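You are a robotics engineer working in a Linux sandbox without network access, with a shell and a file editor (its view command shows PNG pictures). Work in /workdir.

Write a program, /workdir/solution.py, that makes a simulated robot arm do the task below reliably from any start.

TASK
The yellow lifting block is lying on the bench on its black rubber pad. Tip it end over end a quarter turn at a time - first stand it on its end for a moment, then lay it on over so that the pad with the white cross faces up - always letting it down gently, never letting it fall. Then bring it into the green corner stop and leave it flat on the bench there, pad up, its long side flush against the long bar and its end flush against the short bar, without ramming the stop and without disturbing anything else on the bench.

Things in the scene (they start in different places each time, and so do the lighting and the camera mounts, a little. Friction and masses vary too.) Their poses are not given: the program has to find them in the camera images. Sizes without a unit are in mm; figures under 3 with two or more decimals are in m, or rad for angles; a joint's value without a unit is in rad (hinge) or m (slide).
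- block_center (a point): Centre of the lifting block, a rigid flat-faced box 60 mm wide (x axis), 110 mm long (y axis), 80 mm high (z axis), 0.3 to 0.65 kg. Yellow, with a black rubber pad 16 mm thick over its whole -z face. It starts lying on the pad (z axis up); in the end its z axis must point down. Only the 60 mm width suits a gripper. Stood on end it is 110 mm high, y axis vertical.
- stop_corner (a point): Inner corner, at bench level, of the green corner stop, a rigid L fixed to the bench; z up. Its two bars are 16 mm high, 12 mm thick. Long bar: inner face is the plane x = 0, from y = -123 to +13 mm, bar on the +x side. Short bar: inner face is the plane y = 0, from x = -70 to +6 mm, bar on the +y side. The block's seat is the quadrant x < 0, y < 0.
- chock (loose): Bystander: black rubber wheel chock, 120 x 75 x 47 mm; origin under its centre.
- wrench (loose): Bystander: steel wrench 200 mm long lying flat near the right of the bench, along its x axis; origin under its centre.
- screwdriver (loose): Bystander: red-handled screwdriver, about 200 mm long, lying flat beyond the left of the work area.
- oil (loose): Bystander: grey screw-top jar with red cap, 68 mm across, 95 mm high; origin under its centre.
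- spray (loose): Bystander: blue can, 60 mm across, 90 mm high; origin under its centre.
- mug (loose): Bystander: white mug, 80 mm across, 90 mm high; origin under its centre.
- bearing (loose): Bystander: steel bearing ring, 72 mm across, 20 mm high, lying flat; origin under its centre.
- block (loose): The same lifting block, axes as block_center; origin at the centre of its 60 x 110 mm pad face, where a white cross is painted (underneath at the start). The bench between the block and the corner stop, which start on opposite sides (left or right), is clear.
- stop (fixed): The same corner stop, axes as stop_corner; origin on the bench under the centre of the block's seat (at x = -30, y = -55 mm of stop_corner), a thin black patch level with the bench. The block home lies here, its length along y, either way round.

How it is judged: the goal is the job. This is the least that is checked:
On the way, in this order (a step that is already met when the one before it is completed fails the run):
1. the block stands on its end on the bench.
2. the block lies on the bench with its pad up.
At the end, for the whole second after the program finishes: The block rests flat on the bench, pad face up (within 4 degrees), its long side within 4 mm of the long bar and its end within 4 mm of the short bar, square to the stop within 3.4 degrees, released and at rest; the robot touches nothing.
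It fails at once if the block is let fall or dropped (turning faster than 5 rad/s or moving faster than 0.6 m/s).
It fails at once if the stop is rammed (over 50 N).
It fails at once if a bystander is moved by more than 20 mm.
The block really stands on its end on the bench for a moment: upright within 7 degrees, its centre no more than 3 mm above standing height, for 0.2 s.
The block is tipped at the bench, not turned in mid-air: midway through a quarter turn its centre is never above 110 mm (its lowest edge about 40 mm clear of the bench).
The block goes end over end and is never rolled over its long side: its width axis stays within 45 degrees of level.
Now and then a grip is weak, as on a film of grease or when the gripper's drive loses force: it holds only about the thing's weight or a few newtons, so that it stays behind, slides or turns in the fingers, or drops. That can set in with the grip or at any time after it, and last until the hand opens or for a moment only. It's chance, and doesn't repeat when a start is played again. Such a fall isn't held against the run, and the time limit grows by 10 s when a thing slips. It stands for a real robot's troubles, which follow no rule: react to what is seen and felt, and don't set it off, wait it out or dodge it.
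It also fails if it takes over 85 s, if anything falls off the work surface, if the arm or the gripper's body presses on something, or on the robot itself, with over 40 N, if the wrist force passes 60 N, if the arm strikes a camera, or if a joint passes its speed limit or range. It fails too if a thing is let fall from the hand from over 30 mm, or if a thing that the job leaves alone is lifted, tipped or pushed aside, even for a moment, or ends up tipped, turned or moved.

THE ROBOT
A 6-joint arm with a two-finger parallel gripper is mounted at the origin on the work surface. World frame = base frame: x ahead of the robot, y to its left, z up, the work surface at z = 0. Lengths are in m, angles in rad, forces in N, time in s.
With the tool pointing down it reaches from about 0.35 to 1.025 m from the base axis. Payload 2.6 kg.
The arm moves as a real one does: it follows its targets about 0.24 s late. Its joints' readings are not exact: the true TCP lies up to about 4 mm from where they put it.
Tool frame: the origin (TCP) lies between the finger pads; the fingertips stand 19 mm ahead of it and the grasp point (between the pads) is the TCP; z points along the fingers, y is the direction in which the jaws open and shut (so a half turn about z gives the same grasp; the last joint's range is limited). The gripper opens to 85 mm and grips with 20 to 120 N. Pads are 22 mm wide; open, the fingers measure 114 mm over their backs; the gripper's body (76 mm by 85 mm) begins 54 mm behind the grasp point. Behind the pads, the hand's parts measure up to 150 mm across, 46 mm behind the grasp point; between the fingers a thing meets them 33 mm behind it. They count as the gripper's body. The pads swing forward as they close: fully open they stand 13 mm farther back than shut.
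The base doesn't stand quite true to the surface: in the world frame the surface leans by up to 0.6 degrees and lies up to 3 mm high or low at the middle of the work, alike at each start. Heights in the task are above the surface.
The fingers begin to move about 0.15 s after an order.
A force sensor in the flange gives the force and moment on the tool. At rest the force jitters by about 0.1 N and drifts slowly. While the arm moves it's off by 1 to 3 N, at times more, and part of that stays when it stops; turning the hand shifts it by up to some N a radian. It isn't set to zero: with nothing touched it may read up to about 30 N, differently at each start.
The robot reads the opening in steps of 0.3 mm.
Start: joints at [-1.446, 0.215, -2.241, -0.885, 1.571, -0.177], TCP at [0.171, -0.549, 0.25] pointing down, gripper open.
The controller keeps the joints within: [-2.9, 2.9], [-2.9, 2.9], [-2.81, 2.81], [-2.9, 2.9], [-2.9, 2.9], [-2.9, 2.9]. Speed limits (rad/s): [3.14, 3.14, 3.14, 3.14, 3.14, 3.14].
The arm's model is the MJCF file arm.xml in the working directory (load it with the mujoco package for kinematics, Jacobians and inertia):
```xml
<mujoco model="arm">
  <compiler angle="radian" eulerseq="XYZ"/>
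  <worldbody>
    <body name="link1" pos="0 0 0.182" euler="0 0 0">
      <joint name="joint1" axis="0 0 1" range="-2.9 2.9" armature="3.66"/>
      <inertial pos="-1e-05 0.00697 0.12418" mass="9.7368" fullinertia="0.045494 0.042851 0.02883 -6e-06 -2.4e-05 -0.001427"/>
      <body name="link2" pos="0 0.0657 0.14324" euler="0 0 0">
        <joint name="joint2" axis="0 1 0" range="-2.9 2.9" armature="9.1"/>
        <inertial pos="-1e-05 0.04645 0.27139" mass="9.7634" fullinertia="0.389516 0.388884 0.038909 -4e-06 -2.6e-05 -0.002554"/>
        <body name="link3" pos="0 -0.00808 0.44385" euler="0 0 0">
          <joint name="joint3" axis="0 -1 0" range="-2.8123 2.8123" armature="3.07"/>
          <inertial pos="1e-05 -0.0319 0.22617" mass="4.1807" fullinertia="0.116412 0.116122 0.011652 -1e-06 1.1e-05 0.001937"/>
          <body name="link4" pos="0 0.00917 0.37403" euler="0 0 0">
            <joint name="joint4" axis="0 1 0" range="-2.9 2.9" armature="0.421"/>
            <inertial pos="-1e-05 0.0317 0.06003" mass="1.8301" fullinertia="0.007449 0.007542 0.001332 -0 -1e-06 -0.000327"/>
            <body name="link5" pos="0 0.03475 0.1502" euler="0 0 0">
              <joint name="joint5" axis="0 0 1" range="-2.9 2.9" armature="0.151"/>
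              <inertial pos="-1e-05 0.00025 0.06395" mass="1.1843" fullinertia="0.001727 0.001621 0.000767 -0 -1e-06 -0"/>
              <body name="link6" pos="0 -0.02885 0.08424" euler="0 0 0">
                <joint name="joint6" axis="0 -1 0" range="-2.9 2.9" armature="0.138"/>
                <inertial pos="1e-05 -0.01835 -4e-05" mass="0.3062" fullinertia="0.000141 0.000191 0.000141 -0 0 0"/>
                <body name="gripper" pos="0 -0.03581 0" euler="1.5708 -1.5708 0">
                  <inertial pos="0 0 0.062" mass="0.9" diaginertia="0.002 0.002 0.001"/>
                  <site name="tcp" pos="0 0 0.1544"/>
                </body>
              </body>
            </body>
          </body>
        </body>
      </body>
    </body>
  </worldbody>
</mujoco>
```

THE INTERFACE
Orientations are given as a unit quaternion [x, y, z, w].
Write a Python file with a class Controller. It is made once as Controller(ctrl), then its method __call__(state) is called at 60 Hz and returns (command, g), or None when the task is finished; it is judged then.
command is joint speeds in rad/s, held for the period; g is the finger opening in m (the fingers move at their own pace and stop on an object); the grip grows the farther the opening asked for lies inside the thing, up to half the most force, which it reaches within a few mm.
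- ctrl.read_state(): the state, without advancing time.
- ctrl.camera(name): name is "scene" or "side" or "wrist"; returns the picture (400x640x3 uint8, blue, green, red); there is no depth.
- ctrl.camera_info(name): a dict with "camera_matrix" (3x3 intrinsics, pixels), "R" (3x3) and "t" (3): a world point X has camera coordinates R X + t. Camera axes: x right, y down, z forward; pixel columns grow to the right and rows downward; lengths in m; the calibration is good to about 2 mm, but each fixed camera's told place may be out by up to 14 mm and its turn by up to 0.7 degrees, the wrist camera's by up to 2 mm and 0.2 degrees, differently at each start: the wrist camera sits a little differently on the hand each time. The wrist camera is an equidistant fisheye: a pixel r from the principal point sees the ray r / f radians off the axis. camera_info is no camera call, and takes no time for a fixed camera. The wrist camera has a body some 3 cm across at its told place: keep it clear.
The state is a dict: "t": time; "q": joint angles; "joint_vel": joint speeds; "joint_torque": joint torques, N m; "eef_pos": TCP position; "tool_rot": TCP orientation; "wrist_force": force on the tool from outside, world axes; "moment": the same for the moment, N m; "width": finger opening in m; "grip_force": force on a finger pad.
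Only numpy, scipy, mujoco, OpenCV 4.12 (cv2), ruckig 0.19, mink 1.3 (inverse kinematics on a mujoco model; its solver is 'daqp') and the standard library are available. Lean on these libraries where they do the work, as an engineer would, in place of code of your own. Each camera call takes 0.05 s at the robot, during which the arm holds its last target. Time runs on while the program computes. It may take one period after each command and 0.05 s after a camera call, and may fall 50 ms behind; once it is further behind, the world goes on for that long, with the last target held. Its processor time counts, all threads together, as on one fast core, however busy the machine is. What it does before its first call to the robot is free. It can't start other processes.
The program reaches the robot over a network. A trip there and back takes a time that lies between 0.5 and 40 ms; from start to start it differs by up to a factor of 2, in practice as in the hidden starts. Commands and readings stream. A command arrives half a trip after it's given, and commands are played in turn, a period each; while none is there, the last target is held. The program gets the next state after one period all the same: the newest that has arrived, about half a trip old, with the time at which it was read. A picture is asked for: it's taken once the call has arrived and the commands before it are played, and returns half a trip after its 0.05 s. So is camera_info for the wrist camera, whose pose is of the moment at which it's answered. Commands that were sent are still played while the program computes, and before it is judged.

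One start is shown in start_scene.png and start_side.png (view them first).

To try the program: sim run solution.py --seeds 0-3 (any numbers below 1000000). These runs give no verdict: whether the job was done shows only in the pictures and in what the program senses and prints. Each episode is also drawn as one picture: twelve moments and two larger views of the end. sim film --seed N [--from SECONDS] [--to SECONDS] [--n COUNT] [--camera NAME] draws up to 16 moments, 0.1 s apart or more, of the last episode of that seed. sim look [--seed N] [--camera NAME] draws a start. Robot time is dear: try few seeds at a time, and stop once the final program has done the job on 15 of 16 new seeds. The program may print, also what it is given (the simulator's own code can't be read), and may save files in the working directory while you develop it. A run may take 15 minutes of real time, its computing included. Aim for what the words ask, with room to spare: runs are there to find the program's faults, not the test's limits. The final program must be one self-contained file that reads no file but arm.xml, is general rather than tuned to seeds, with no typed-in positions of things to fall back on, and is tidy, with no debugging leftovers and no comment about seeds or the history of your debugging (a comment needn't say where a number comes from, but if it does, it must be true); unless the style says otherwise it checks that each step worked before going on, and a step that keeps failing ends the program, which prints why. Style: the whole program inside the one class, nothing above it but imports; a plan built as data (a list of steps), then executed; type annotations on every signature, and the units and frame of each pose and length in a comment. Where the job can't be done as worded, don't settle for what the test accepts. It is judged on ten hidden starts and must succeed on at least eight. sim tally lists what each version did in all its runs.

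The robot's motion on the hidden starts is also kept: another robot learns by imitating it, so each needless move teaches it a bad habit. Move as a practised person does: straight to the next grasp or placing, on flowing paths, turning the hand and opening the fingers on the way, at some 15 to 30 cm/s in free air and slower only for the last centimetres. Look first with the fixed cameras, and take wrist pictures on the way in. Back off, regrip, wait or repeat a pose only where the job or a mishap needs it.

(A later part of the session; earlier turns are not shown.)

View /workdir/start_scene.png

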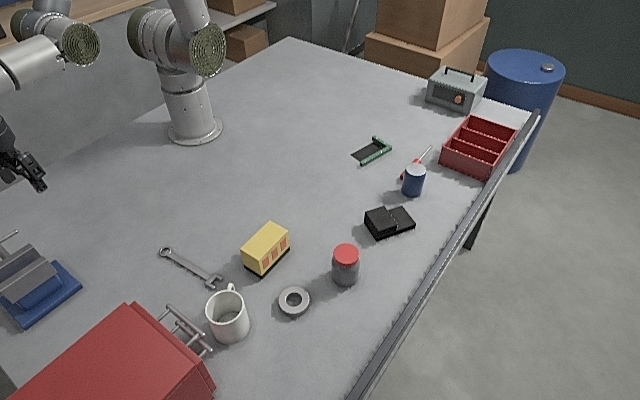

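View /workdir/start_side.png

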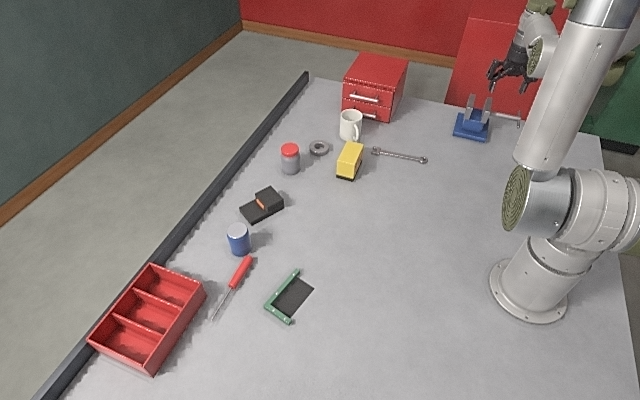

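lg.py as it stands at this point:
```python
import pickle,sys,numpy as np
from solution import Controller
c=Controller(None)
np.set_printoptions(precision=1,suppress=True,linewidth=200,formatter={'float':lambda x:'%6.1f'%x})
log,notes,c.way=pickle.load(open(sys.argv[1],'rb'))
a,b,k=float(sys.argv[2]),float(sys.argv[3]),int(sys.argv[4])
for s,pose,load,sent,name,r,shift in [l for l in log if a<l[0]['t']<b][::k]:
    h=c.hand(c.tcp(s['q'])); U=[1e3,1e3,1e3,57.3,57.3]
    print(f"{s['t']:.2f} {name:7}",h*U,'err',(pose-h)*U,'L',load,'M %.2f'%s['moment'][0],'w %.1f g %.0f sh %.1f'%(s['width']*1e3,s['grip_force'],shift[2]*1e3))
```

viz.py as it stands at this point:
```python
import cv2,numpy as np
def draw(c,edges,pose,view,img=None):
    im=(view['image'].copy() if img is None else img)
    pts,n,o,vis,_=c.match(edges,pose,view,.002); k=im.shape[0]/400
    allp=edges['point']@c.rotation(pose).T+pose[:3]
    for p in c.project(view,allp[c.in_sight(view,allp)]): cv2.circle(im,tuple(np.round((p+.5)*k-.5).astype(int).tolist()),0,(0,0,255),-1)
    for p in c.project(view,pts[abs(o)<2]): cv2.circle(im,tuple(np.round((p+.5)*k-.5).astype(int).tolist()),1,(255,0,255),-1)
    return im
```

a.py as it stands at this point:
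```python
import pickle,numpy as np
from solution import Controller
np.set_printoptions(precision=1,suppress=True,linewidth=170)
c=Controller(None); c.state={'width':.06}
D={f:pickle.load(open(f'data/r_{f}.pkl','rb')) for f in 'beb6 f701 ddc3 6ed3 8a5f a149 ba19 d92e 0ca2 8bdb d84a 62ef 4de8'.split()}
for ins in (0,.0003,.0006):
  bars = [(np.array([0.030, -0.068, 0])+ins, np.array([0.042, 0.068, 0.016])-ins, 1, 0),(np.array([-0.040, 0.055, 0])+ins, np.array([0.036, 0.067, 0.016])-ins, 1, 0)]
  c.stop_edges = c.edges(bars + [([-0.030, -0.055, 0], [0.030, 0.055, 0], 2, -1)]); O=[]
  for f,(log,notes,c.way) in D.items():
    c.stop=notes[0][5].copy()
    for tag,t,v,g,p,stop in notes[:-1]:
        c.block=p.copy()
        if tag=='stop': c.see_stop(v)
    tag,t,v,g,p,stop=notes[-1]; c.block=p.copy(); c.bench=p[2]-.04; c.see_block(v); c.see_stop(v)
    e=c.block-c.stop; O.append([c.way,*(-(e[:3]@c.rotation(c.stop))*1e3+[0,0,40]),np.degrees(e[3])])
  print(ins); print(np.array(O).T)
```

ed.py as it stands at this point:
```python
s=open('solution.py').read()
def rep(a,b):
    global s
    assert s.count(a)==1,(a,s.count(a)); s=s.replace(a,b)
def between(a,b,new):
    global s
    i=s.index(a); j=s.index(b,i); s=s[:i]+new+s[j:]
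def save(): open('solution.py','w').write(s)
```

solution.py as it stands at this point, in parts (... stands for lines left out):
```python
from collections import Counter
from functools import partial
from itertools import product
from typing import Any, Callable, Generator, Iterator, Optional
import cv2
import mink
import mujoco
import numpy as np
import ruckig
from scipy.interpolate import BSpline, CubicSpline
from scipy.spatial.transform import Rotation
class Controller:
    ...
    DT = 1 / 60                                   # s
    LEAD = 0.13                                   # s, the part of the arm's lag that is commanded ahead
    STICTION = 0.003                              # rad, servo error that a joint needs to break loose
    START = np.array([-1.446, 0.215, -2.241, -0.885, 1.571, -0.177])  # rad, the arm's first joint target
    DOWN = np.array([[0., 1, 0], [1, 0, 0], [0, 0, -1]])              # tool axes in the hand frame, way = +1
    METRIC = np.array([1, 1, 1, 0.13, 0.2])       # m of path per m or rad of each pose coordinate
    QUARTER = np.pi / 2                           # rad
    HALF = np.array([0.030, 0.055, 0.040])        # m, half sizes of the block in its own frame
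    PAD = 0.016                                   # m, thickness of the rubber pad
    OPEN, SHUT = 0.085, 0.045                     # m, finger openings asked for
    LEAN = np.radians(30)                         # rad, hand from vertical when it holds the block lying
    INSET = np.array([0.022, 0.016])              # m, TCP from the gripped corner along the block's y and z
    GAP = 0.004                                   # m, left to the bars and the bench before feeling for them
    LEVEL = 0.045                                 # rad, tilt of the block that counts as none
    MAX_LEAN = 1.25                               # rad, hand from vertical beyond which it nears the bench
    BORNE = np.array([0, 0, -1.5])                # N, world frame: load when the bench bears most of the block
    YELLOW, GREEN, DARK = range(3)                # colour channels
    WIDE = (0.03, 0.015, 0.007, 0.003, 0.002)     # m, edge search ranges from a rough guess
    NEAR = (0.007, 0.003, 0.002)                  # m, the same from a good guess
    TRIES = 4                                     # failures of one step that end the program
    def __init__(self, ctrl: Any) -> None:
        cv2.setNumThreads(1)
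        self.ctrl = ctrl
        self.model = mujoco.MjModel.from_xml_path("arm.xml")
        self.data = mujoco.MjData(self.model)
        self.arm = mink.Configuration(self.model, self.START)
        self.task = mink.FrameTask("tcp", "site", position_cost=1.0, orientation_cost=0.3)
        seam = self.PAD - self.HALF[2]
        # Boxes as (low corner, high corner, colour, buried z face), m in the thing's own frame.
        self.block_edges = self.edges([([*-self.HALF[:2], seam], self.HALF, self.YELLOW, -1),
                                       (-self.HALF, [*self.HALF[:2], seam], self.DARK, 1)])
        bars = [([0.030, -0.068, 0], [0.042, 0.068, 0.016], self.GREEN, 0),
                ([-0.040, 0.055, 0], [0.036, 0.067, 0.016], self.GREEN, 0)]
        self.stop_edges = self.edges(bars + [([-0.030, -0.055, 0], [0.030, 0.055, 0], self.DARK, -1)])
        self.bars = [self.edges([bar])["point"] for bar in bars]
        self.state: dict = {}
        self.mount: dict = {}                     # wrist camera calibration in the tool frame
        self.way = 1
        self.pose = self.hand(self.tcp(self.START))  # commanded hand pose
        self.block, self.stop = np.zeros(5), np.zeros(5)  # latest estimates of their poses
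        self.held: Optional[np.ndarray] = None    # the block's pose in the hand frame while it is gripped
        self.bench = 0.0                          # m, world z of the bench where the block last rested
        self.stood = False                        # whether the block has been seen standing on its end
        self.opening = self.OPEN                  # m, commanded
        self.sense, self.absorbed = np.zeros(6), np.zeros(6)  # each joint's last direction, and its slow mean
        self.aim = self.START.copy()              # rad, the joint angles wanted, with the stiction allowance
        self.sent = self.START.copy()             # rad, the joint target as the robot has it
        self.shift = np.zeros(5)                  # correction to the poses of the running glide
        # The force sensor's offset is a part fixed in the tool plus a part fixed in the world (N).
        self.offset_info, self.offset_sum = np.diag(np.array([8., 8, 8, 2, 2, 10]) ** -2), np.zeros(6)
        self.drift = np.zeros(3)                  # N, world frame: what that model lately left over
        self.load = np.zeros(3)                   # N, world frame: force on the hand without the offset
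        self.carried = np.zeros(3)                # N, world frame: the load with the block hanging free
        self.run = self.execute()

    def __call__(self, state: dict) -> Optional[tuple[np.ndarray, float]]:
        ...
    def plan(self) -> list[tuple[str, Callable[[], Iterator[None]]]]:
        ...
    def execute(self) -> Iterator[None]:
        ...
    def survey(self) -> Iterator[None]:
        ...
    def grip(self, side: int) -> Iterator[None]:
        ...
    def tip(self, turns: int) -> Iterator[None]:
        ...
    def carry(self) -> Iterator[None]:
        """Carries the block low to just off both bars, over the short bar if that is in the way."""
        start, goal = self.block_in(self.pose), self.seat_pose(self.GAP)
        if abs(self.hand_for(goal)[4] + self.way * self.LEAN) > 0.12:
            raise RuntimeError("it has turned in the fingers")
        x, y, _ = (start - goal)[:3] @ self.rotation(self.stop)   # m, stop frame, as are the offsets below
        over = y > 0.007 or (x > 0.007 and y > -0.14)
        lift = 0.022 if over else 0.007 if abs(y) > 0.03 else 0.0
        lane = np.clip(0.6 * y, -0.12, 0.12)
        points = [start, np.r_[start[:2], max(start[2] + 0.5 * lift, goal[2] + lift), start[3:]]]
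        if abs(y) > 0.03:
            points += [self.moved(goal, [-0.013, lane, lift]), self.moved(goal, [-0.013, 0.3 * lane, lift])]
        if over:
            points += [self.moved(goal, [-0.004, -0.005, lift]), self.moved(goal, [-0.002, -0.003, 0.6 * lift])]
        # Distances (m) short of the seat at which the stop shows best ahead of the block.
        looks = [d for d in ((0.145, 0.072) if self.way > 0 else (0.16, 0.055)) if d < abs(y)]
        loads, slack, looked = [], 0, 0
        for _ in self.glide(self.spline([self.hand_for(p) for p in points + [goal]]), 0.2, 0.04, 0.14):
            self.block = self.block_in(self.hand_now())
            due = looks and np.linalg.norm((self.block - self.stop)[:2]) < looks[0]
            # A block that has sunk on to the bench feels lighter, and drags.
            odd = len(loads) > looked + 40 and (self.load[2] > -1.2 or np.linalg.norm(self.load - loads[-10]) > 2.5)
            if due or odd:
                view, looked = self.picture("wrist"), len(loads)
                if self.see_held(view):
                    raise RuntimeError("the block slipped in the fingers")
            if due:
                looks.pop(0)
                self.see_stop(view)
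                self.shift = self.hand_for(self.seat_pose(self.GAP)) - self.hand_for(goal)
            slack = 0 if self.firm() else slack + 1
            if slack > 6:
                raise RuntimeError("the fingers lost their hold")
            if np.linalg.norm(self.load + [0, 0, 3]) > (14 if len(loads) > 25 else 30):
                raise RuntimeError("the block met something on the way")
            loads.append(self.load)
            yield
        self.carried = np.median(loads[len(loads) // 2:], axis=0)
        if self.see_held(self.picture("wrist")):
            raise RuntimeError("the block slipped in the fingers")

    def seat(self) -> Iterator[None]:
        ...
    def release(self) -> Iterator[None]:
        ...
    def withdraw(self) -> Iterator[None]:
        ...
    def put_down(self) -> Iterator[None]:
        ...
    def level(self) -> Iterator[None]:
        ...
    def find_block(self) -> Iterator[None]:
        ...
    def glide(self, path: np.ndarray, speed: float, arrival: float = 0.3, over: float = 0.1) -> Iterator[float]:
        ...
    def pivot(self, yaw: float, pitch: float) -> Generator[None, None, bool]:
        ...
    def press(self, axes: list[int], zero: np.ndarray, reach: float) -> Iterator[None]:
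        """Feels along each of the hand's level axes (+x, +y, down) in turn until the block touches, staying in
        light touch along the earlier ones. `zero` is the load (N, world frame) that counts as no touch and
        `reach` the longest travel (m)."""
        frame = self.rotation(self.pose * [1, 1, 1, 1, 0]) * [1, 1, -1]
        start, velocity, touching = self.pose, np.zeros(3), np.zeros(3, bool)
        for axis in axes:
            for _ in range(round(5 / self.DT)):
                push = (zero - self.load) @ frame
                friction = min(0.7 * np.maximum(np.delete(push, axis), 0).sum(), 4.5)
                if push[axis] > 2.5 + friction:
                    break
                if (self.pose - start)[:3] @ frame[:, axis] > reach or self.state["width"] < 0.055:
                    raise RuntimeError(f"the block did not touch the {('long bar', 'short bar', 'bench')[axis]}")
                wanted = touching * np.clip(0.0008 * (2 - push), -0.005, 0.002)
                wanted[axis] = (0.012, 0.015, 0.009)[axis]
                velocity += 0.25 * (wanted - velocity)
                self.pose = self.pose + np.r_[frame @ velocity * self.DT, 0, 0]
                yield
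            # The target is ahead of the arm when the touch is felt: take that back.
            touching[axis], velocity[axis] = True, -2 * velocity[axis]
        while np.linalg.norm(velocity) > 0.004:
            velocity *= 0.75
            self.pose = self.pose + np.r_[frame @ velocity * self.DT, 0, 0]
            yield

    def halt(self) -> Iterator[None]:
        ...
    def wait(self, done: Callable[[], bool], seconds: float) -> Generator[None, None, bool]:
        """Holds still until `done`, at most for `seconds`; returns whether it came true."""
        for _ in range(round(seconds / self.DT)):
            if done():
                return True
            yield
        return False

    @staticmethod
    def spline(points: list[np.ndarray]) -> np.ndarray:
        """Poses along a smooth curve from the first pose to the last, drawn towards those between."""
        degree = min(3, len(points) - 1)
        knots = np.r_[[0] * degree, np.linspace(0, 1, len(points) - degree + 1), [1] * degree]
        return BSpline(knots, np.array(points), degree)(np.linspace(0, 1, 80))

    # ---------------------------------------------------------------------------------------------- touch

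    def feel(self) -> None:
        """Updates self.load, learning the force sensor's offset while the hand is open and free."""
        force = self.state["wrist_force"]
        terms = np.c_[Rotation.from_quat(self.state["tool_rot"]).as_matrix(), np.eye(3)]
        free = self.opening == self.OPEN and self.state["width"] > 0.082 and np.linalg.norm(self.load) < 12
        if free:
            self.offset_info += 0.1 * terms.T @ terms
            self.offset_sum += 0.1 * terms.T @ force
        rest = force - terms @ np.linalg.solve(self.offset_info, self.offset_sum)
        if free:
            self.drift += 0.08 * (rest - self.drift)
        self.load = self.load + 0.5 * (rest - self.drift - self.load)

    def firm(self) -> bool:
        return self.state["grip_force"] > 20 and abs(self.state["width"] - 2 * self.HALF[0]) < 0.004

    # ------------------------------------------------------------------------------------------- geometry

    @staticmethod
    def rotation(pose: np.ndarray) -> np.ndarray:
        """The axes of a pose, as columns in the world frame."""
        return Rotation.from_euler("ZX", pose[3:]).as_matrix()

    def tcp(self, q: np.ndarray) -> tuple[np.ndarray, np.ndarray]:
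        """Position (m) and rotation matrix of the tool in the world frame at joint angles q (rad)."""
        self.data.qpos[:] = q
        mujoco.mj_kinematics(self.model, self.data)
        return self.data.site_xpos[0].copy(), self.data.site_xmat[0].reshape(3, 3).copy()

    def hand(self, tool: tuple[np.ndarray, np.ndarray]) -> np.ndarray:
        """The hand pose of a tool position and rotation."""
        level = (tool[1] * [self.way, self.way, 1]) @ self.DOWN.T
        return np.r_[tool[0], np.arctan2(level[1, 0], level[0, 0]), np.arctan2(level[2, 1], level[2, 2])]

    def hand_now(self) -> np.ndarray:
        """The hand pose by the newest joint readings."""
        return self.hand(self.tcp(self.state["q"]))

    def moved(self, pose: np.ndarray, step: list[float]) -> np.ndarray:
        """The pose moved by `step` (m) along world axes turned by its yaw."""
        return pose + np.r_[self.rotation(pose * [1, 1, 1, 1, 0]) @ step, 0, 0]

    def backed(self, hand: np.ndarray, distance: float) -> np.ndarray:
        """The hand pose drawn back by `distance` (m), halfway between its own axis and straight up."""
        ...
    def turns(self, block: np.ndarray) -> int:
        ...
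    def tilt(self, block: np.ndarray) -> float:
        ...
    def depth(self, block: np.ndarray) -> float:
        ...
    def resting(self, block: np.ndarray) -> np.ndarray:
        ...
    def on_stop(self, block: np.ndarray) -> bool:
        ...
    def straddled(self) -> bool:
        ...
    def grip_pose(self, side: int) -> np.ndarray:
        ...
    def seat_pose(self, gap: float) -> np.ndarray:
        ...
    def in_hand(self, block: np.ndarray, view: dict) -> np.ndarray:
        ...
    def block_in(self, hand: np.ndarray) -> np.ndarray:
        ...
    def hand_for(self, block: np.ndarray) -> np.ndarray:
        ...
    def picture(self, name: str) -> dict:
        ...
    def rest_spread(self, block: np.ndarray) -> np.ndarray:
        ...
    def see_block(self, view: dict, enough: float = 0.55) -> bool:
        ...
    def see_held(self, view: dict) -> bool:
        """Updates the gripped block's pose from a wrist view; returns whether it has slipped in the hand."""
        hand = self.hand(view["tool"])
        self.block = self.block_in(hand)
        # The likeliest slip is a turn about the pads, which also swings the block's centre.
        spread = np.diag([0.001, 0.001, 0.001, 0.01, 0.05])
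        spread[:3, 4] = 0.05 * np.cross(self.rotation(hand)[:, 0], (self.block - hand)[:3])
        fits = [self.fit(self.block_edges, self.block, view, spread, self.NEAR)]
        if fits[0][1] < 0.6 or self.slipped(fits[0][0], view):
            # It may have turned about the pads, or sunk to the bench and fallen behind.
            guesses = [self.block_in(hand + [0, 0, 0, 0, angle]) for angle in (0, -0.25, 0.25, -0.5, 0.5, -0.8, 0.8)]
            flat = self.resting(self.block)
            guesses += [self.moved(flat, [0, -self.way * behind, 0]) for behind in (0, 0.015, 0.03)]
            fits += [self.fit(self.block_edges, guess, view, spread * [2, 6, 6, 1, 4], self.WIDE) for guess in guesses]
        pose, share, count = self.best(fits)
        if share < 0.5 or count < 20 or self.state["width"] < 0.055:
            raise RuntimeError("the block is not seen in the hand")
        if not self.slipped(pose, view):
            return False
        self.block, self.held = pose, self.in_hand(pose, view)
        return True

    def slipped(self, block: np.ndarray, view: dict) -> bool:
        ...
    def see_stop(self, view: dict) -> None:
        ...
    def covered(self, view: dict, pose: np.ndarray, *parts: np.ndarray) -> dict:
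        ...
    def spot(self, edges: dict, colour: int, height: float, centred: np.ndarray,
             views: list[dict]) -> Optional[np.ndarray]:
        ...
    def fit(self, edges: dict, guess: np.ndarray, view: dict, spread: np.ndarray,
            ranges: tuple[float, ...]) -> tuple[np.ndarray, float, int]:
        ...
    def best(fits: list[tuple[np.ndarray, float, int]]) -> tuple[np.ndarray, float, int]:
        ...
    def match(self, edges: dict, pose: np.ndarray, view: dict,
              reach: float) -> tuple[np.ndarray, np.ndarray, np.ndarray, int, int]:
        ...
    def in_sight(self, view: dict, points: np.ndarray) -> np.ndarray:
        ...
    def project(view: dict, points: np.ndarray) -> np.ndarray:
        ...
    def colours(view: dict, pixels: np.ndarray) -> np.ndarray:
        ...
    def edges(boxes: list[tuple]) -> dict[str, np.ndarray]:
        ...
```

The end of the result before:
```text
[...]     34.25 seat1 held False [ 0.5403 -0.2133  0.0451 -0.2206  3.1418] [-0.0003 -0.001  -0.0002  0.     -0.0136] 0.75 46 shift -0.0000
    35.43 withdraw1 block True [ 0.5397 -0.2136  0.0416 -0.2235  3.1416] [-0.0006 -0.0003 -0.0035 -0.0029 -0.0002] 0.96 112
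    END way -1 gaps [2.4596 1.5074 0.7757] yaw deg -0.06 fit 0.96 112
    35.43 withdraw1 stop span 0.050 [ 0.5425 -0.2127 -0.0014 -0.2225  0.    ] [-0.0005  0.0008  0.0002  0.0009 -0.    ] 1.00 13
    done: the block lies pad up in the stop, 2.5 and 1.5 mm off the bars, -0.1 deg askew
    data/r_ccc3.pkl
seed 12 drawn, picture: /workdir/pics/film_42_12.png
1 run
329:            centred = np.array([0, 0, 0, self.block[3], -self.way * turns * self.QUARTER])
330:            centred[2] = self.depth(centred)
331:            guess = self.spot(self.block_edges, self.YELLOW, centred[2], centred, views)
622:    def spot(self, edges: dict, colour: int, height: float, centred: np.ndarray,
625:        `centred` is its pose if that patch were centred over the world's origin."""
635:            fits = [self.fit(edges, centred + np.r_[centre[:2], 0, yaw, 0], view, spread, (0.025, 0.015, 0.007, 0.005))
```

```bash
cd /workdir; python lg.py data/r_ccc3.pkl 32.9 34.7 3;python lg.py data/r_d84a.pkl 18.2 20.1 3
```

```text
32.92 carry2  [ 529.2 -249.5   73.5  -12.7   29.9] err [   1.1    0.1   -1.9   -0.0    0.0] L [  -0.3    0.6   -5.6] M -1.26 w 59.2 g 66 sh -0.0
32.97 carry2  [ 529.7 -249.2   71.9  -12.7   29.9] err [   0.7   -0.1   -1.1   -0.0    0.0] L [  -0.6    0.1   -5.5] M -1.34 w 59.2 g 66 sh -0.0
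33.02 carry2  [ 530.4 -248.7   70.8  -12.8   30.0] err [   0.1   -0.5   -0.5    0.0   -0.0] L [  -0.5   -0.1   -5.3] M -1.27 w 59.2 g 66 sh -0.0
33.07 carry2  [ 531.1 -248.3   70.2  -12.8   30.0] err [  -0.5   -0.9   -0.1    0.0   -0.1] L [  -0.2   -0.3   -5.1] M -1.26 w 59.2 g 66 sh -0.0
33.12 carry2  [ 531.5 -248.0   69.8  -12.8   30.0] err [  -0.9   -1.2    0.2    0.0   -0.1] L [   0.0   -0.2   -5.1] M -1.26 w 59.2 g 66 sh -0.0
33.22 seat1   [ 532.0 -247.7   69.6  -12.8   30.0] err [  -1.4   -1.4    0.4    0.0   -0.1] L [  -0.2   -0.2   -5.2] M -1.25 w 59.2 g 66 sh -0.0
33.27 seat1   [ 532.1 -247.7   69.7  -12.8   30.0] err [  -1.5   -1.5    0.3    0.0   -0.1] L [  -0.3   -0.2   -5.2] M -1.25 w 59.2 g 66 sh -0.0
33.32 seat1   [ 532.3 -247.7   69.8  -12.8   30.0] err [  -1.6   -1.1    0.2    0.0   -0.1] L [  -0.2   -0.2   -5.3] M -1.26 w 59.2 g 66 sh -0.0
33.37 seat1   [ 532.2 -247.6   69.8  -12.8   30.0] err [  -1.4   -0.6    0.2    0.0   -0.1] L [  -0.3   -0.2   -5.4] M -1.26 w 59.2 g 66 sh -0.0
33.42 seat1   [ 532.2 -247.6   69.7  -12.8   30.0] err [  -1.2   -0.0    0.3    0.0   -0.1] L [  -0.5   -0.2   -5.2] M -1.28 w 59.2 g 66 sh -0.0
33.47 seat1   [ 532.4 -247.5   69.8  -12.8   30.0] err [  -1.3    0.6    0.2    0.0   -0.0] L [  -0.9   -0.3   -5.0] M -1.24 w 59.2 g 66 sh -0.0
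33.52 seat1   [ 532.4 -247.3   69.8  -12.8   29.9] err [  -1.1    1.1    0.2    0.0    0.0] L [  -1.5   -1.1   -5.0] M -1.43 w 59.2 g 66 sh -0.0
33.57 seat1   [ 532.4 -246.4   69.8  -12.8   30.0] err [  -0.9    0.9    0.2    0.0   -0.0] L [  -0.4   -1.8   -4.8] M -1.62 w 59.2 g 67 sh -0.0
33.62 seat1   [ 532.3 -246.2   69.9  -12.8   29.9] err [  -0.9    0.4    0.1    0.0    0.0] L [  -0.0   -4.2   -4.6] M -2.09 w 59.2 g 67 sh -0.0
33.67 seat1   [ 532.3 -246.1   70.0  -12.8   29.8] err [  -0.6   -0.4   -0.0    0.1    0.1] L [   0.2   -6.7   -2.9] M -2.40 w 59.2 g 67 sh -0.0
33.72 seat1   [ 532.3 -246.1   70.0  -12.8   29.9] err [  -0.1   -0.8   -0.0    0.1    0.1] L [  -0.0   -7.0   -3.3] M -2.39 w 59.2 g 67 sh -0.0
33.77 seat1   [ 532.3 -246.1   70.0  -12.8   29.9] err [   0.4   -1.2    0.0    0.1    0.1] L [   0.1   -6.9   -3.1] M -2.29 w 59.2 g 67 sh -0.0
33.82 seat1   [ 532.4 -246.2   70.0  -12.8   29.8] err [   0.8   -1.4    0.0    0.0    0.1] L [  -1.3   -5.5   -3.2] M -1.91 w 59.2 g 67 sh -0.0
33.87 seat1   [ 532.5 -246.2   69.9  -12.8   29.9] err [   1.2   -1.7    0.1    0.0    0.1] L [  -2.8   -4.2   -3.4] M -1.76 w 59.2 g 67 sh -0.0
33.92 seat1   [ 532.7 -246.3   69.8  -12.8   29.9] err [   1.6   -1.9    0.2    0.0    0.0] L [  -2.8   -3.1   -4.1] M -1.74 w 59.2 g 67 sh -0.0
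33.97 seat1   [ 532.9 -246.4   69.6  -12.7   29.9] err [   2.0   -2.0    0.4   -0.0    0.0] L [  -4.2   -2.4   -3.8] M -1.42 w 59.2 g 67 sh -0.0
34.02 seat1   [ 533.0 -246.7   69.2  -12.7   30.0] err [   2.5   -1.9    0.8   -0.0   -0.0] L [  -6.5   -1.6   -1.9] M -0.85 w 59.2 g 67 sh -0.0
34.07 seat1   [ 533.1 -246.7   68.9  -12.7   30.0] err [   1.9   -1.8    1.0   -0.1   -0.0] L [  -9.5   -1.3    0.4] M -0.53 w 59.2 g 67 sh -0.0
34.12 seat1   [ 533.3 -246.7   68.7  -12.6   29.9] err [   1.2   -1.7    1.2   -0.1   -0.0] L [ -12.2   -0.9    2.0] M -0.26 w 59.2 g 67 sh -0.0
34.17 seat1   [ 533.3 -246.8   68.7  -12.7   30.0] err [   1.0   -1.6    1.4   -0.1   -0.0] L [ -11.8   -0.6    1.7] M -0.36 w 59.2 g 67 sh -0.0
34.27 release3 [ 533.3 -246.7   68.7  -12.7   30.0] err [   1.0   -1.6    1.5   -0.1   -0.0] L [ -11.4   -0.8    1.5] M -0.45 w 59.2 g 67 sh -0.0
34.32 release3 [ 533.2 -246.7   68.6  -12.6   30.0] err [   1.1   -1.7    1.6   -0.1   -0.1] L [  -8.9   -0.5   -0.2] M -0.61 w 59.2 g 67 sh -0.0
34.37 release3 [ 533.2 -246.7   68.7  -12.6   30.0] err [   1.1   -1.6    1.5   -0.1   -0.1] L [  -7.9   -0.4   -0.9] M -0.69 w 59.2 g 67 sh -0.0
34.42 release3 [ 533.5 -246.2   68.8  -12.7   30.2] err [   0.7   -2.1    1.4   -0.0   -0.2] L [  -6.8   -0.5   -2.7] M -0.75 w 60.5 g 0 sh -0.0
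34.47 release3 [ 535.3 -246.6   70.0  -12.7   30.2] err [  -1.0   -1.8    0.1   -0.0   -0.2] L [  -0.4    0.0    0.4] M -0.56 w 67.3 g 0 sh -0.0
34.52 withdraw1 [ 535.1 -246.9   70.5  -12.8   30.2] err [  -0.9   -1.5   -0.2    0.0   -0.2] L [  -0.0   -0.0    1.2] M -0.53 w 74.4 g 0 sh 0.0
34.57 withdraw1 [ 534.7 -246.6   69.8  -12.7   30.2] err [  -0.4   -1.9    0.8    0.0   -0.2] L [  -0.2    0.2   -0.4] M -0.59 w 80.8 g 0 sh 0.0
34.62 withdraw1 [ 534.9 -246.7   70.4  -12.7   30.2] err [  -0.8   -2.1    1.4   -0.0   -0.2] L [  -0.0    0.4   -0.2] M -0.54 w 84.7 g 0 sh 0.0
34.67 withdraw1 [ 535.2 -247.5   71.3  -12.7   30.1] err [  -1.2   -1.8    2.8   -0.0   -0.2] L [   0.3    0.2    0.1] M -0.56 w 85.0 g 0 sh 0.0
18.22 seat1   [ 520.9 -310.9   71.1  -11.1   29.9] err [  -1.6   -0.7   -0.2    0.0   -0.0] L [   0.1   -0.4   -3.3] M -0.94 w 59.2 g 65 sh 0.0
18.32 seat1   [ 521.0 -310.8   70.9  -11.1   29.9] err [  -1.6   -0.8   -0.1    0.0    0.0] L [  -1.0   -0.1   -3.1] M -0.87 w 59.2 g 65 sh 0.0
18.37 seat1   [ 521.0 -310.9   71.0  -11.1   29.9] err [  -1.6   -0.6   -0.1    0.0    0.0] L [  -1.4   -0.0   -2.8] M -0.84 w 59.2 g 65 sh 0.0
18.42 seat1   [ 521.0 -310.8   70.9  -11.1   29.9] err [  -1.5   -0.2   -0.1    0.0    0.0] L [  -1.5   -0.2   -2.9] M -0.83 w 59.2 g 65 sh 0.0
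18.47 seat1   [ 521.0 -310.8   70.9  -11.1   29.9] err [  -1.4    0.5   -0.1    0.0    0.0] L [  -1.8   -0.3   -3.1] M -0.90 w 59.2 g 65 sh 0.0
18.52 seat1   [ 521.0 -310.4   71.0  -11.1   29.9] err [  -1.3    0.8   -0.1    0.0   -0.0] L [  -0.4   -1.4   -3.2] M -1.04 w 59.2 g 65 sh 0.0
18.57 seat1   [ 520.8 -308.9   70.6  -11.1   30.0] err [  -1.0   -0.1    0.3    0.0   -0.1] L [   0.7   -0.4   -3.2] M -0.94 w 59.2 g 65 sh 0.0
18.62 seat1   [ 520.3 -307.6   69.9  -11.1   30.0] err [  -0.3   -0.6    1.0    0.0   -0.1] L [   0.4   -2.2   -3.2] M -1.66 w 59.2 g 66 sh 0.0
18.67 seat1   [ 520.3 -307.5   70.0  -11.1   30.0] err [  -0.1    0.1    0.9    0.1   -0.1] L [   0.8   -2.8   -3.7] M -1.70 w 59.2 g 65 sh 0.0
18.72 seat1   [ 520.3 -307.4   70.1  -11.1   29.9] err [  -0.0   -0.9    0.8    0.1   -0.0] L [  -0.5   -4.7   -2.1] M -1.81 w 59.2 g 66 sh 0.0
18.77 seat1   [ 520.3 -307.3   70.2  -11.1   29.9] err [   0.3   -1.6    0.6    0.1   -0.0] L [  -0.7   -5.8   -2.0] M -2.06 w 59.2 g 66 sh 0.0
18.82 seat1   [ 520.3 -307.3   70.2  -11.1   29.9] err [   0.8   -1.9    0.7    0.1   -0.0] L [  -0.8   -6.1   -2.2] M -2.01 w 59.2 g 66 sh 0.0
18.87 seat1   [ 520.2 -307.4   70.1  -11.1   29.9] err [   1.4   -2.2    0.7    0.1   -0.0] L [  -0.8   -5.2   -2.6] M -1.82 w 59.2 g 66 sh 0.0
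18.92 seat1   [ 520.5 -307.5   70.2  -11.1   29.9] err [   1.6   -2.4    0.7    0.0   -0.0] L [  -1.9   -3.8   -2.8] M -1.65 w 59.2 g 66 sh 0.0
18.97 seat1   [ 520.8 -307.5   70.2  -11.1   29.9] err [   1.9   -2.5    0.7    0.0   -0.1] L [  -1.7   -2.4   -4.3] M -1.62 w 59.2 g 66 sh 0.0
19.02 seat1   [ 521.4 -307.8   70.5  -11.1   30.0] err [   1.9   -2.3    0.4    0.0   -0.1] L [  -1.4   -1.5   -4.7] M -1.35 w 59.2 g 66 sh 0.0
19.07 seat1   [ 521.9 -308.0   70.7  -11.0   30.0] err [   1.5   -2.2    0.2   -0.0   -0.1] L [  -4.5   -0.4   -2.8] M -0.74 w 59.2 g 66 sh 0.0
19.12 seat1   [ 522.0 -308.0   70.4  -11.1   30.0] err [   0.8   -2.0    0.1    0.0   -0.1] L [  -8.6    1.5    0.5] M -0.05 w 59.2 g 66 sh 0.0
19.17 seat1   [ 522.0 -308.0   70.1  -11.1   30.0] err [   0.4   -1.9    0.1    0.0   -0.1] L [  -8.2    1.0   -0.1] M -0.60 w 59.2 g 66 sh 0.0
19.22 seat1   [ 522.0 -308.0   70.1  -11.1   30.0] err [   0.2   -1.8   -0.3    0.0   -0.1] L [  -7.0    0.5   -3.0] M -0.80 w 59.2 g 66 sh 0.0
19.27 seat1   [ 522.0 -308.0   70.1  -11.1   30.0] err [  -0.0   -1.7   -0.7    0.0   -0.1] L [  -7.7    0.5   -1.6] M -0.51 w 59.2 g 66 sh 0.0
19.32 seat1   [ 522.0 -308.0   70.0  -11.1   30.0] err [  -0.2   -1.6   -1.1    0.1   -0.1] L [  -7.1    0.6   -0.0] M -0.43 w 59.2 g 66 sh 0.0
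19.37 seat1   [ 521.9 -308.0   69.6  -11.1   30.0] err [  -0.3   -1.5   -1.2    0.1   -0.1] L [  -6.0    0.6   -0.5] M -0.54 w 59.2 g 66 sh 0.0
19.42 seat1   [ 521.8 -308.1   69.3  -11.1   30.0] err [  -0.3   -1.3   -1.3    0.0   -0.1] L [  -5.0    0.4   -0.9] M -0.57 w 59.2 g 66 sh 0.0
19.47 seat1   [ 521.8 -308.0   68.9  -11.1   30.0] err [  -0.4   -1.3   -1.4    0.0   -0.1] L [  -4.4    0.7   -1.2] M -0.63 w 59.2 g 66 sh 0.0
19.52 seat1   [ 521.8 -308.0   68.5  -11.0   30.0] err [  -0.5   -1.3   -1.4    0.0   -0.1] L [  -4.5    0.4   -1.2] M -0.57 w 59.2 g 66 sh 0.0
19.57 seat1   [ 521.7 -308.0   68.1  -11.0   30.0] err [  -0.5   -1.2   -1.5   -0.0   -0.1] L [  -4.3    0.6   -1.2] M -0.65 w 59.2 g 66 sh 0.0
19.62 seat1   [ 521.6 -308.0   67.7  -11.0   30.0] err [  -0.5   -1.0   -1.4   -0.0   -0.1] L [  -3.5    0.5   -1.7] M -0.67 w 59.2 g 66 sh 0.0
19.67 seat1   [ 521.6 -308.0   67.1  -11.0   30.0] err [  -0.4   -1.0   -1.4   -0.1   -0.1] L [  -2.8    0.7   -1.9] M -0.67 w 59.2 g 66 sh 0.0
19.72 seat1   [ 521.5 -308.1   66.6  -11.0   30.0] err [  -0.3   -0.8   -1.3   -0.1   -0.1] L [  -1.5    0.9   -2.3] M -0.74 w 59.2 g 66 sh 0.0
19.77 seat1   [ 521.4 -308.2   66.0  -11.0   30.0] err [  -0.2   -0.6   -1.2   -0.0   -0.1] L [  -0.5    0.5   -2.9] M -0.85 w 59.2 g 66 sh 0.0
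19.82 seat1   [ 521.4 -308.3   65.6  -11.0   30.0] err [  -0.1   -0.4   -1.1   -0.0   -0.1] L [   0.0    0.2   -3.3] M -0.89 w 59.2 g 66 sh 0.0
19.87 seat1   [ 521.4 -308.4   65.4  -11.0   30.0] err [  -0.0   -0.3   -0.8    0.0   -0.1] L [  -1.9    1.6    1.6] M 0.05 w 59.2 g 66 sh 0.0
19.92 seat1   [ 521.4 -308.3   65.4  -11.0   30.0] err [  -0.0   -0.3   -0.4   -0.0   -0.1] L [  -7.2    3.4   11.4] M 1.48 w 59.2 g 67 sh 0.0
20.02 release2 [ 521.4 -308.4   65.4  -11.0   30.0] err [  -0.0   -0.3   -0.4    0.0   -0.1] L [  -7.4    4.2   12.3] M 1.25 w 59.2 g 67 sh 0.0
20.07 release2 [ 521.4 -308.4   65.4  -11.0   30.0] err [  -0.1   -0.3   -0.4    0.0   -0.1] L [  -7.7    4.4   12.9] M 1.45 w 59.2 g 67 sh 0.0
```

```bash
cd /workdir; cat > a.py <<'E'
import pickle,numpy as np,cv2
from solution import Controller
from viz import draw
c=Controller(None); ims=[]
for f in 'ccc3 ba19 0ca2'.split():
    log,notes,c.way=pickle.load(open(f'data/r_{f}.pkl','rb'))
    tag,t,v,g,p,stop=[n for n in notes[:-1] if n[0]=='stop'][-1]
    c.block=p; c.stop=stop; c.see_stop(v); v=c.covered(v,p,c.block_edges['point'])
    ims.append(draw(c,c.stop_edges,c.stop,v,cv2.resize(v['image'],None,fx=3,fy=3,interpolation=cv2.INTER_CUBIC))[:700,450:1100])
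cv2.imwrite('pics/m.png',np.hstack(ims))
E
python a.py
```

View /workdir/pics/m.png

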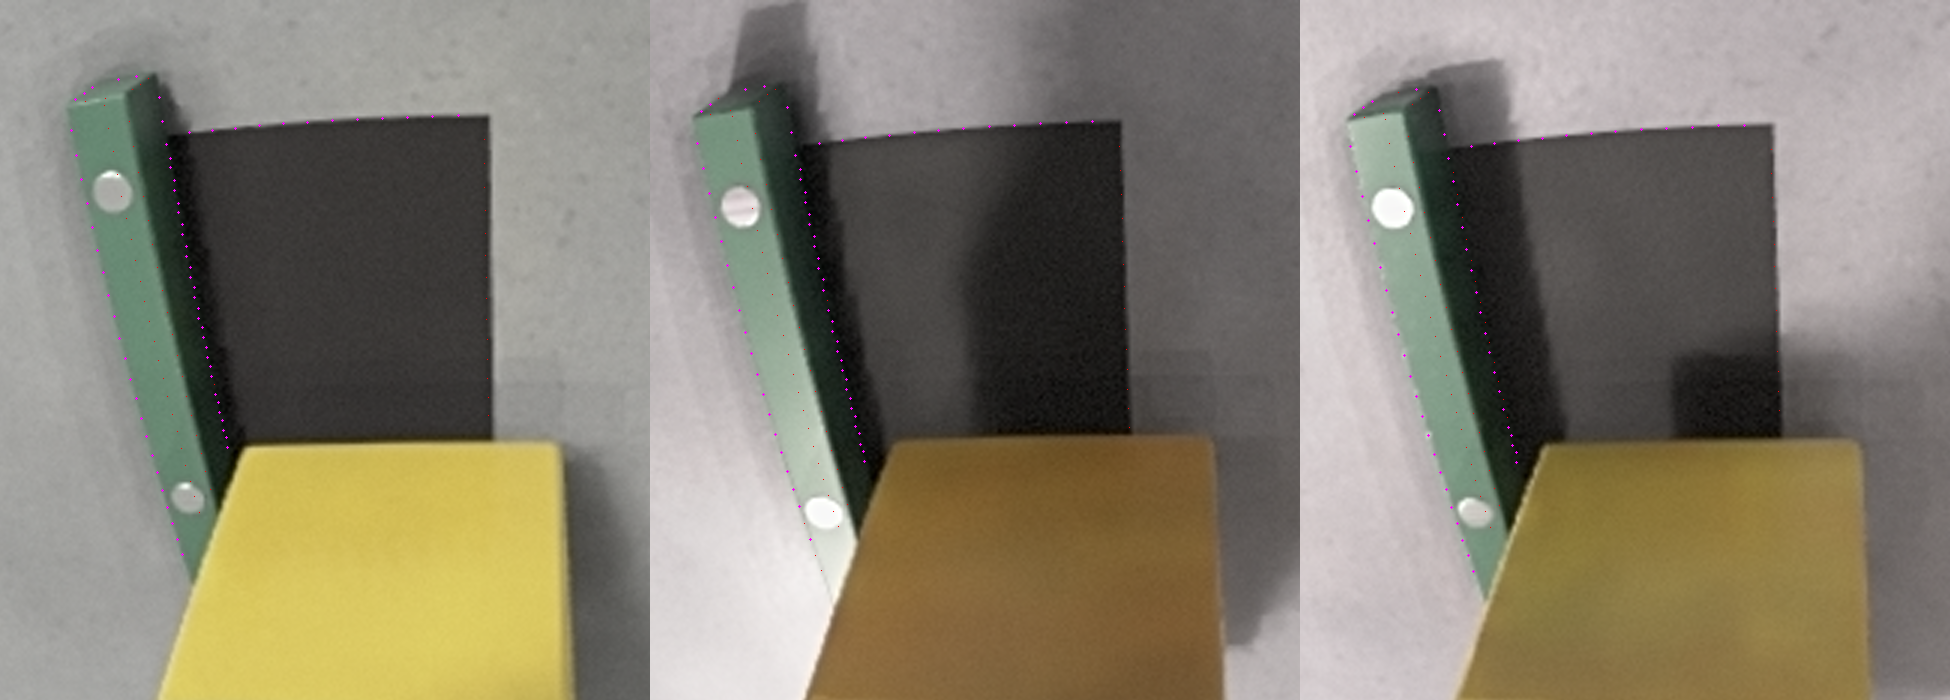

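```bash
cd /workdir; python - <<'E'
from ed import *
i=s.index("    @staticmethod\n    def edges(")
import ed
ed.s=ed.s[:i]+'''    @staticmethod
    def edges(boxes: list[tuple]) -> dict[str, np.ndarray]:
        """Points every 5 mm along the edges of boxes (m, the thing's own frame), each with its edge's direction,
        the normals of its two faces, whether the second face is buried, and its colour. A box without height
        is a patch in a corner: only its -x and -y borders show."""
        rows, axes = [], np.eye(3)
        for low, high, colour, buried in boxes:
            solid = high[2] > low[2]
            inset = 0.0003 * solid                # m, a solid's outline shows just inside its true size
            corner = {-1: np.add(low, inset), 1: np.subtract(high, inset)}
            for along, a, b in ((0, 1, 2), (1, 0, 2), (2, 0, 1)):
                count = int((high[along] - low[along]) / 0.005)
                for side_a, side_b in product((-1, 1), repeat=2) if solid else [(-1, 1)]:
                    faces = side_a * axes[a], side_b * axes[b]
                    faces = (*faces, b == 2 and side_b == buried) if solid else (*faces[::-1], True)
                    for share in np.arange(1, count + 1) / (count + 1):
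                        point = corner[-1] + share * (corner[1] - corner[-1])
                        point[a], point[b] = corner[side_a][a], corner[side_b][b]
                        rows.append((point, axes[along], *faces, colour))
        return dict(zip(("point", "along", "face_a", "face_b", "seam", "colour"), map(np.array, zip(*rows))))
'''
rep("self.DARK, -1)])","self.DARK, 0)])")
rep("                friction = min(0.7 * np.maximum(np.delete(push, axis), 0).sum(), 4.5)\n                if push[axis] > 2.5 + friction:",
"                # Friction where it already touches must not pass for a new touch.\n                rubbing = np.delete(np.clip(push, 0, [12, 8, 4]), axis).sum()\n                if push[axis] > 2.5 + min(0.7 * rubbing, 9):")
rep('''        if share < 0.5 or count < 20 or self.state["width"] < 0.055:
            raise RuntimeError("the block is not seen in the hand")
        if not self.slipped(pose, view):
            return False
        self.block, self.held = pose, self.in_hand(pose, view)
        return True
''','''        slipped = self.slipped(pose, view)
        if share < (0.65 if slipped else 0.5) or count < 20 or self.state["width"] < 0.055:
            raise RuntimeError("the block is not seen in the hand")
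        if slipped:
            self.block, self.held = pose, self.in_hand(pose, view)
        return slipped
''')
rep("[-0.004, -0.005, lift]), self.moved(goal, [-0.002, -0.003, 0.6 * lift])","[-0.006, -0.005, lift]), self.moved(goal, [-0.004, -0.003, 0.6 * lift])")
save()
E
cat > a.py <<'E'
import pickle,numpy as np
from solution import Controller
np.set_printoptions(precision=1,suppress=True,linewidth=170)
c=Controller(None); c.state={'width':.06}; O=[]
for f in 'beb6 f701 ddc3 6ed3 8a5f a149 ba19 d92e 0ca2 8bdb d84a 62ef 4de8 ccc3'.split():
    log,notes,c.way=pickle.load(open(f'data/r_{f}.pkl','rb'))
    c.stop=notes[0][5].copy()
    for tag,t,v,g,p,stop in notes[:-1]:
        c.block=p.copy()
        if tag=='stop': c.see_stop(v)
    s=c.stop.copy()
    tag,t,v,g,p,stop=notes[-1]; c.block=p.copy(); c.bench=p[2]-.04; c.see_block(v); c.see_stop(v)
    e=c.block-c.stop; O.append([c.way,*(-(e[:3]@c.rotation(c.stop))*1e3+[0,0,40]),np.degrees(e[3]),*(c.stop-s)[:2]*1e3])
print(np.array(O).T)
E
python a.py; python ev.py
```

```text
[[ 1.   1.   1.   1.   1.   1.  -1.  -1.  -1.  -1.  -1.  -1.  -1.  -1. ]
 [ 1.2 -0.1  0.1  0.6 -0.1  0.3  1.   0.8  1.8  0.8  1.2  0.5  1.   1.1]
 [ 1.3  1.   0.1  1.   1.1  0.8 -0.3  0.   1.3 -1.2 -0.3 -0.2 -1.2  0.8]
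 [ 0.7  1.2  0.6  1.1  1.1  0.5  1.2  0.8  0.3  1.   1.4  0.8  1.2 -0.4]
 [-0.3 -0.2 -0.1 -0.1 -0.1 -0.1 -0.2  0.3  0.1 -0.1  0.3  0.   0.2 -0.2]
 [ 0.4  0.7  0.5  1.   0.2  0.9  0.   0.   0.   0.   0.   0.   0.   0. ]
 [ 0.1 -0.3 -0.5 -0.3  0.4 -1.   0.   0.   0.   0.   0.   0.   0.   0. ]]
reach0 8 min [ 0.77 53.   -1.33 -2.29 -1.61] mean [ 0.91 71.12 -0.73 -0.29  2.09] max [ 1.   90.    0.51  1.15  5.9 ]
reach1 8 min [ 0.92 68.   -0.7  -1.09 -2.14] mean [ 0.99 82.12 -0.26 -0.18  1.78] max [ 1.   92.    0.48  1.07  3.67]
rest 38 min [ 0.76 45.   -0.58 -1.43 -1.75] mean [ 0.86 63.95 -0.05  0.08  0.43] max [  1.   104.     0.54   1.7    2.49]
held 51 min [  0.7   31.    -1.53  -1.27 -29.64] mean [ 0.82 50.16 -0.1  -0.45  2.09] max [ 1.   63.    1.1   0.67 23.52]
far 8 min [  0.74 102.    -2.    -7.5    0.23] mean [  0.85 117.12   0.2   -2.93   5.23] max [  0.92 127.     2.62   2.75  11.91]
near 17 min [ 0.81 12.   -1.07 -0.25 -0.63] mean [ 0.92 64.06 -0.06  0.19  3.61] max [ 1.   91.    1.04  2.37 10.65]
[[ 0.98  0.88  0.96  0.88  0.86  0.93  0.88  1.    0.98  0.86  0.87  0.99  0.98  0.93  0.81  0.99  0.86]
 [51.   82.   51.   82.   69.   65.   69.   69.   51.   80.   68.   69.   47.   91.   61.   72.   12.  ]
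 [-0.81  0.04 -0.56 -0.02  0.44 -0.23  0.9  -0.11 -0.56 -0.03  1.04 -0.02 -0.47  0.05  0.53 -0.07 -1.07]
 [ 0.46 -0.16  0.57 -0.25 -0.21 -0.09 -0.16 -0.12  0.48 -0.25 -0.22 -0.18  1.23 -0.2   0.24 -0.21  2.37]
 [ 5.88  1.01  2.8  -0.63  4.37  3.98  2.98  0.98  1.5   1.7   5.46 -0.02  6.32  2.38 10.65  4.88  7.09]]
```

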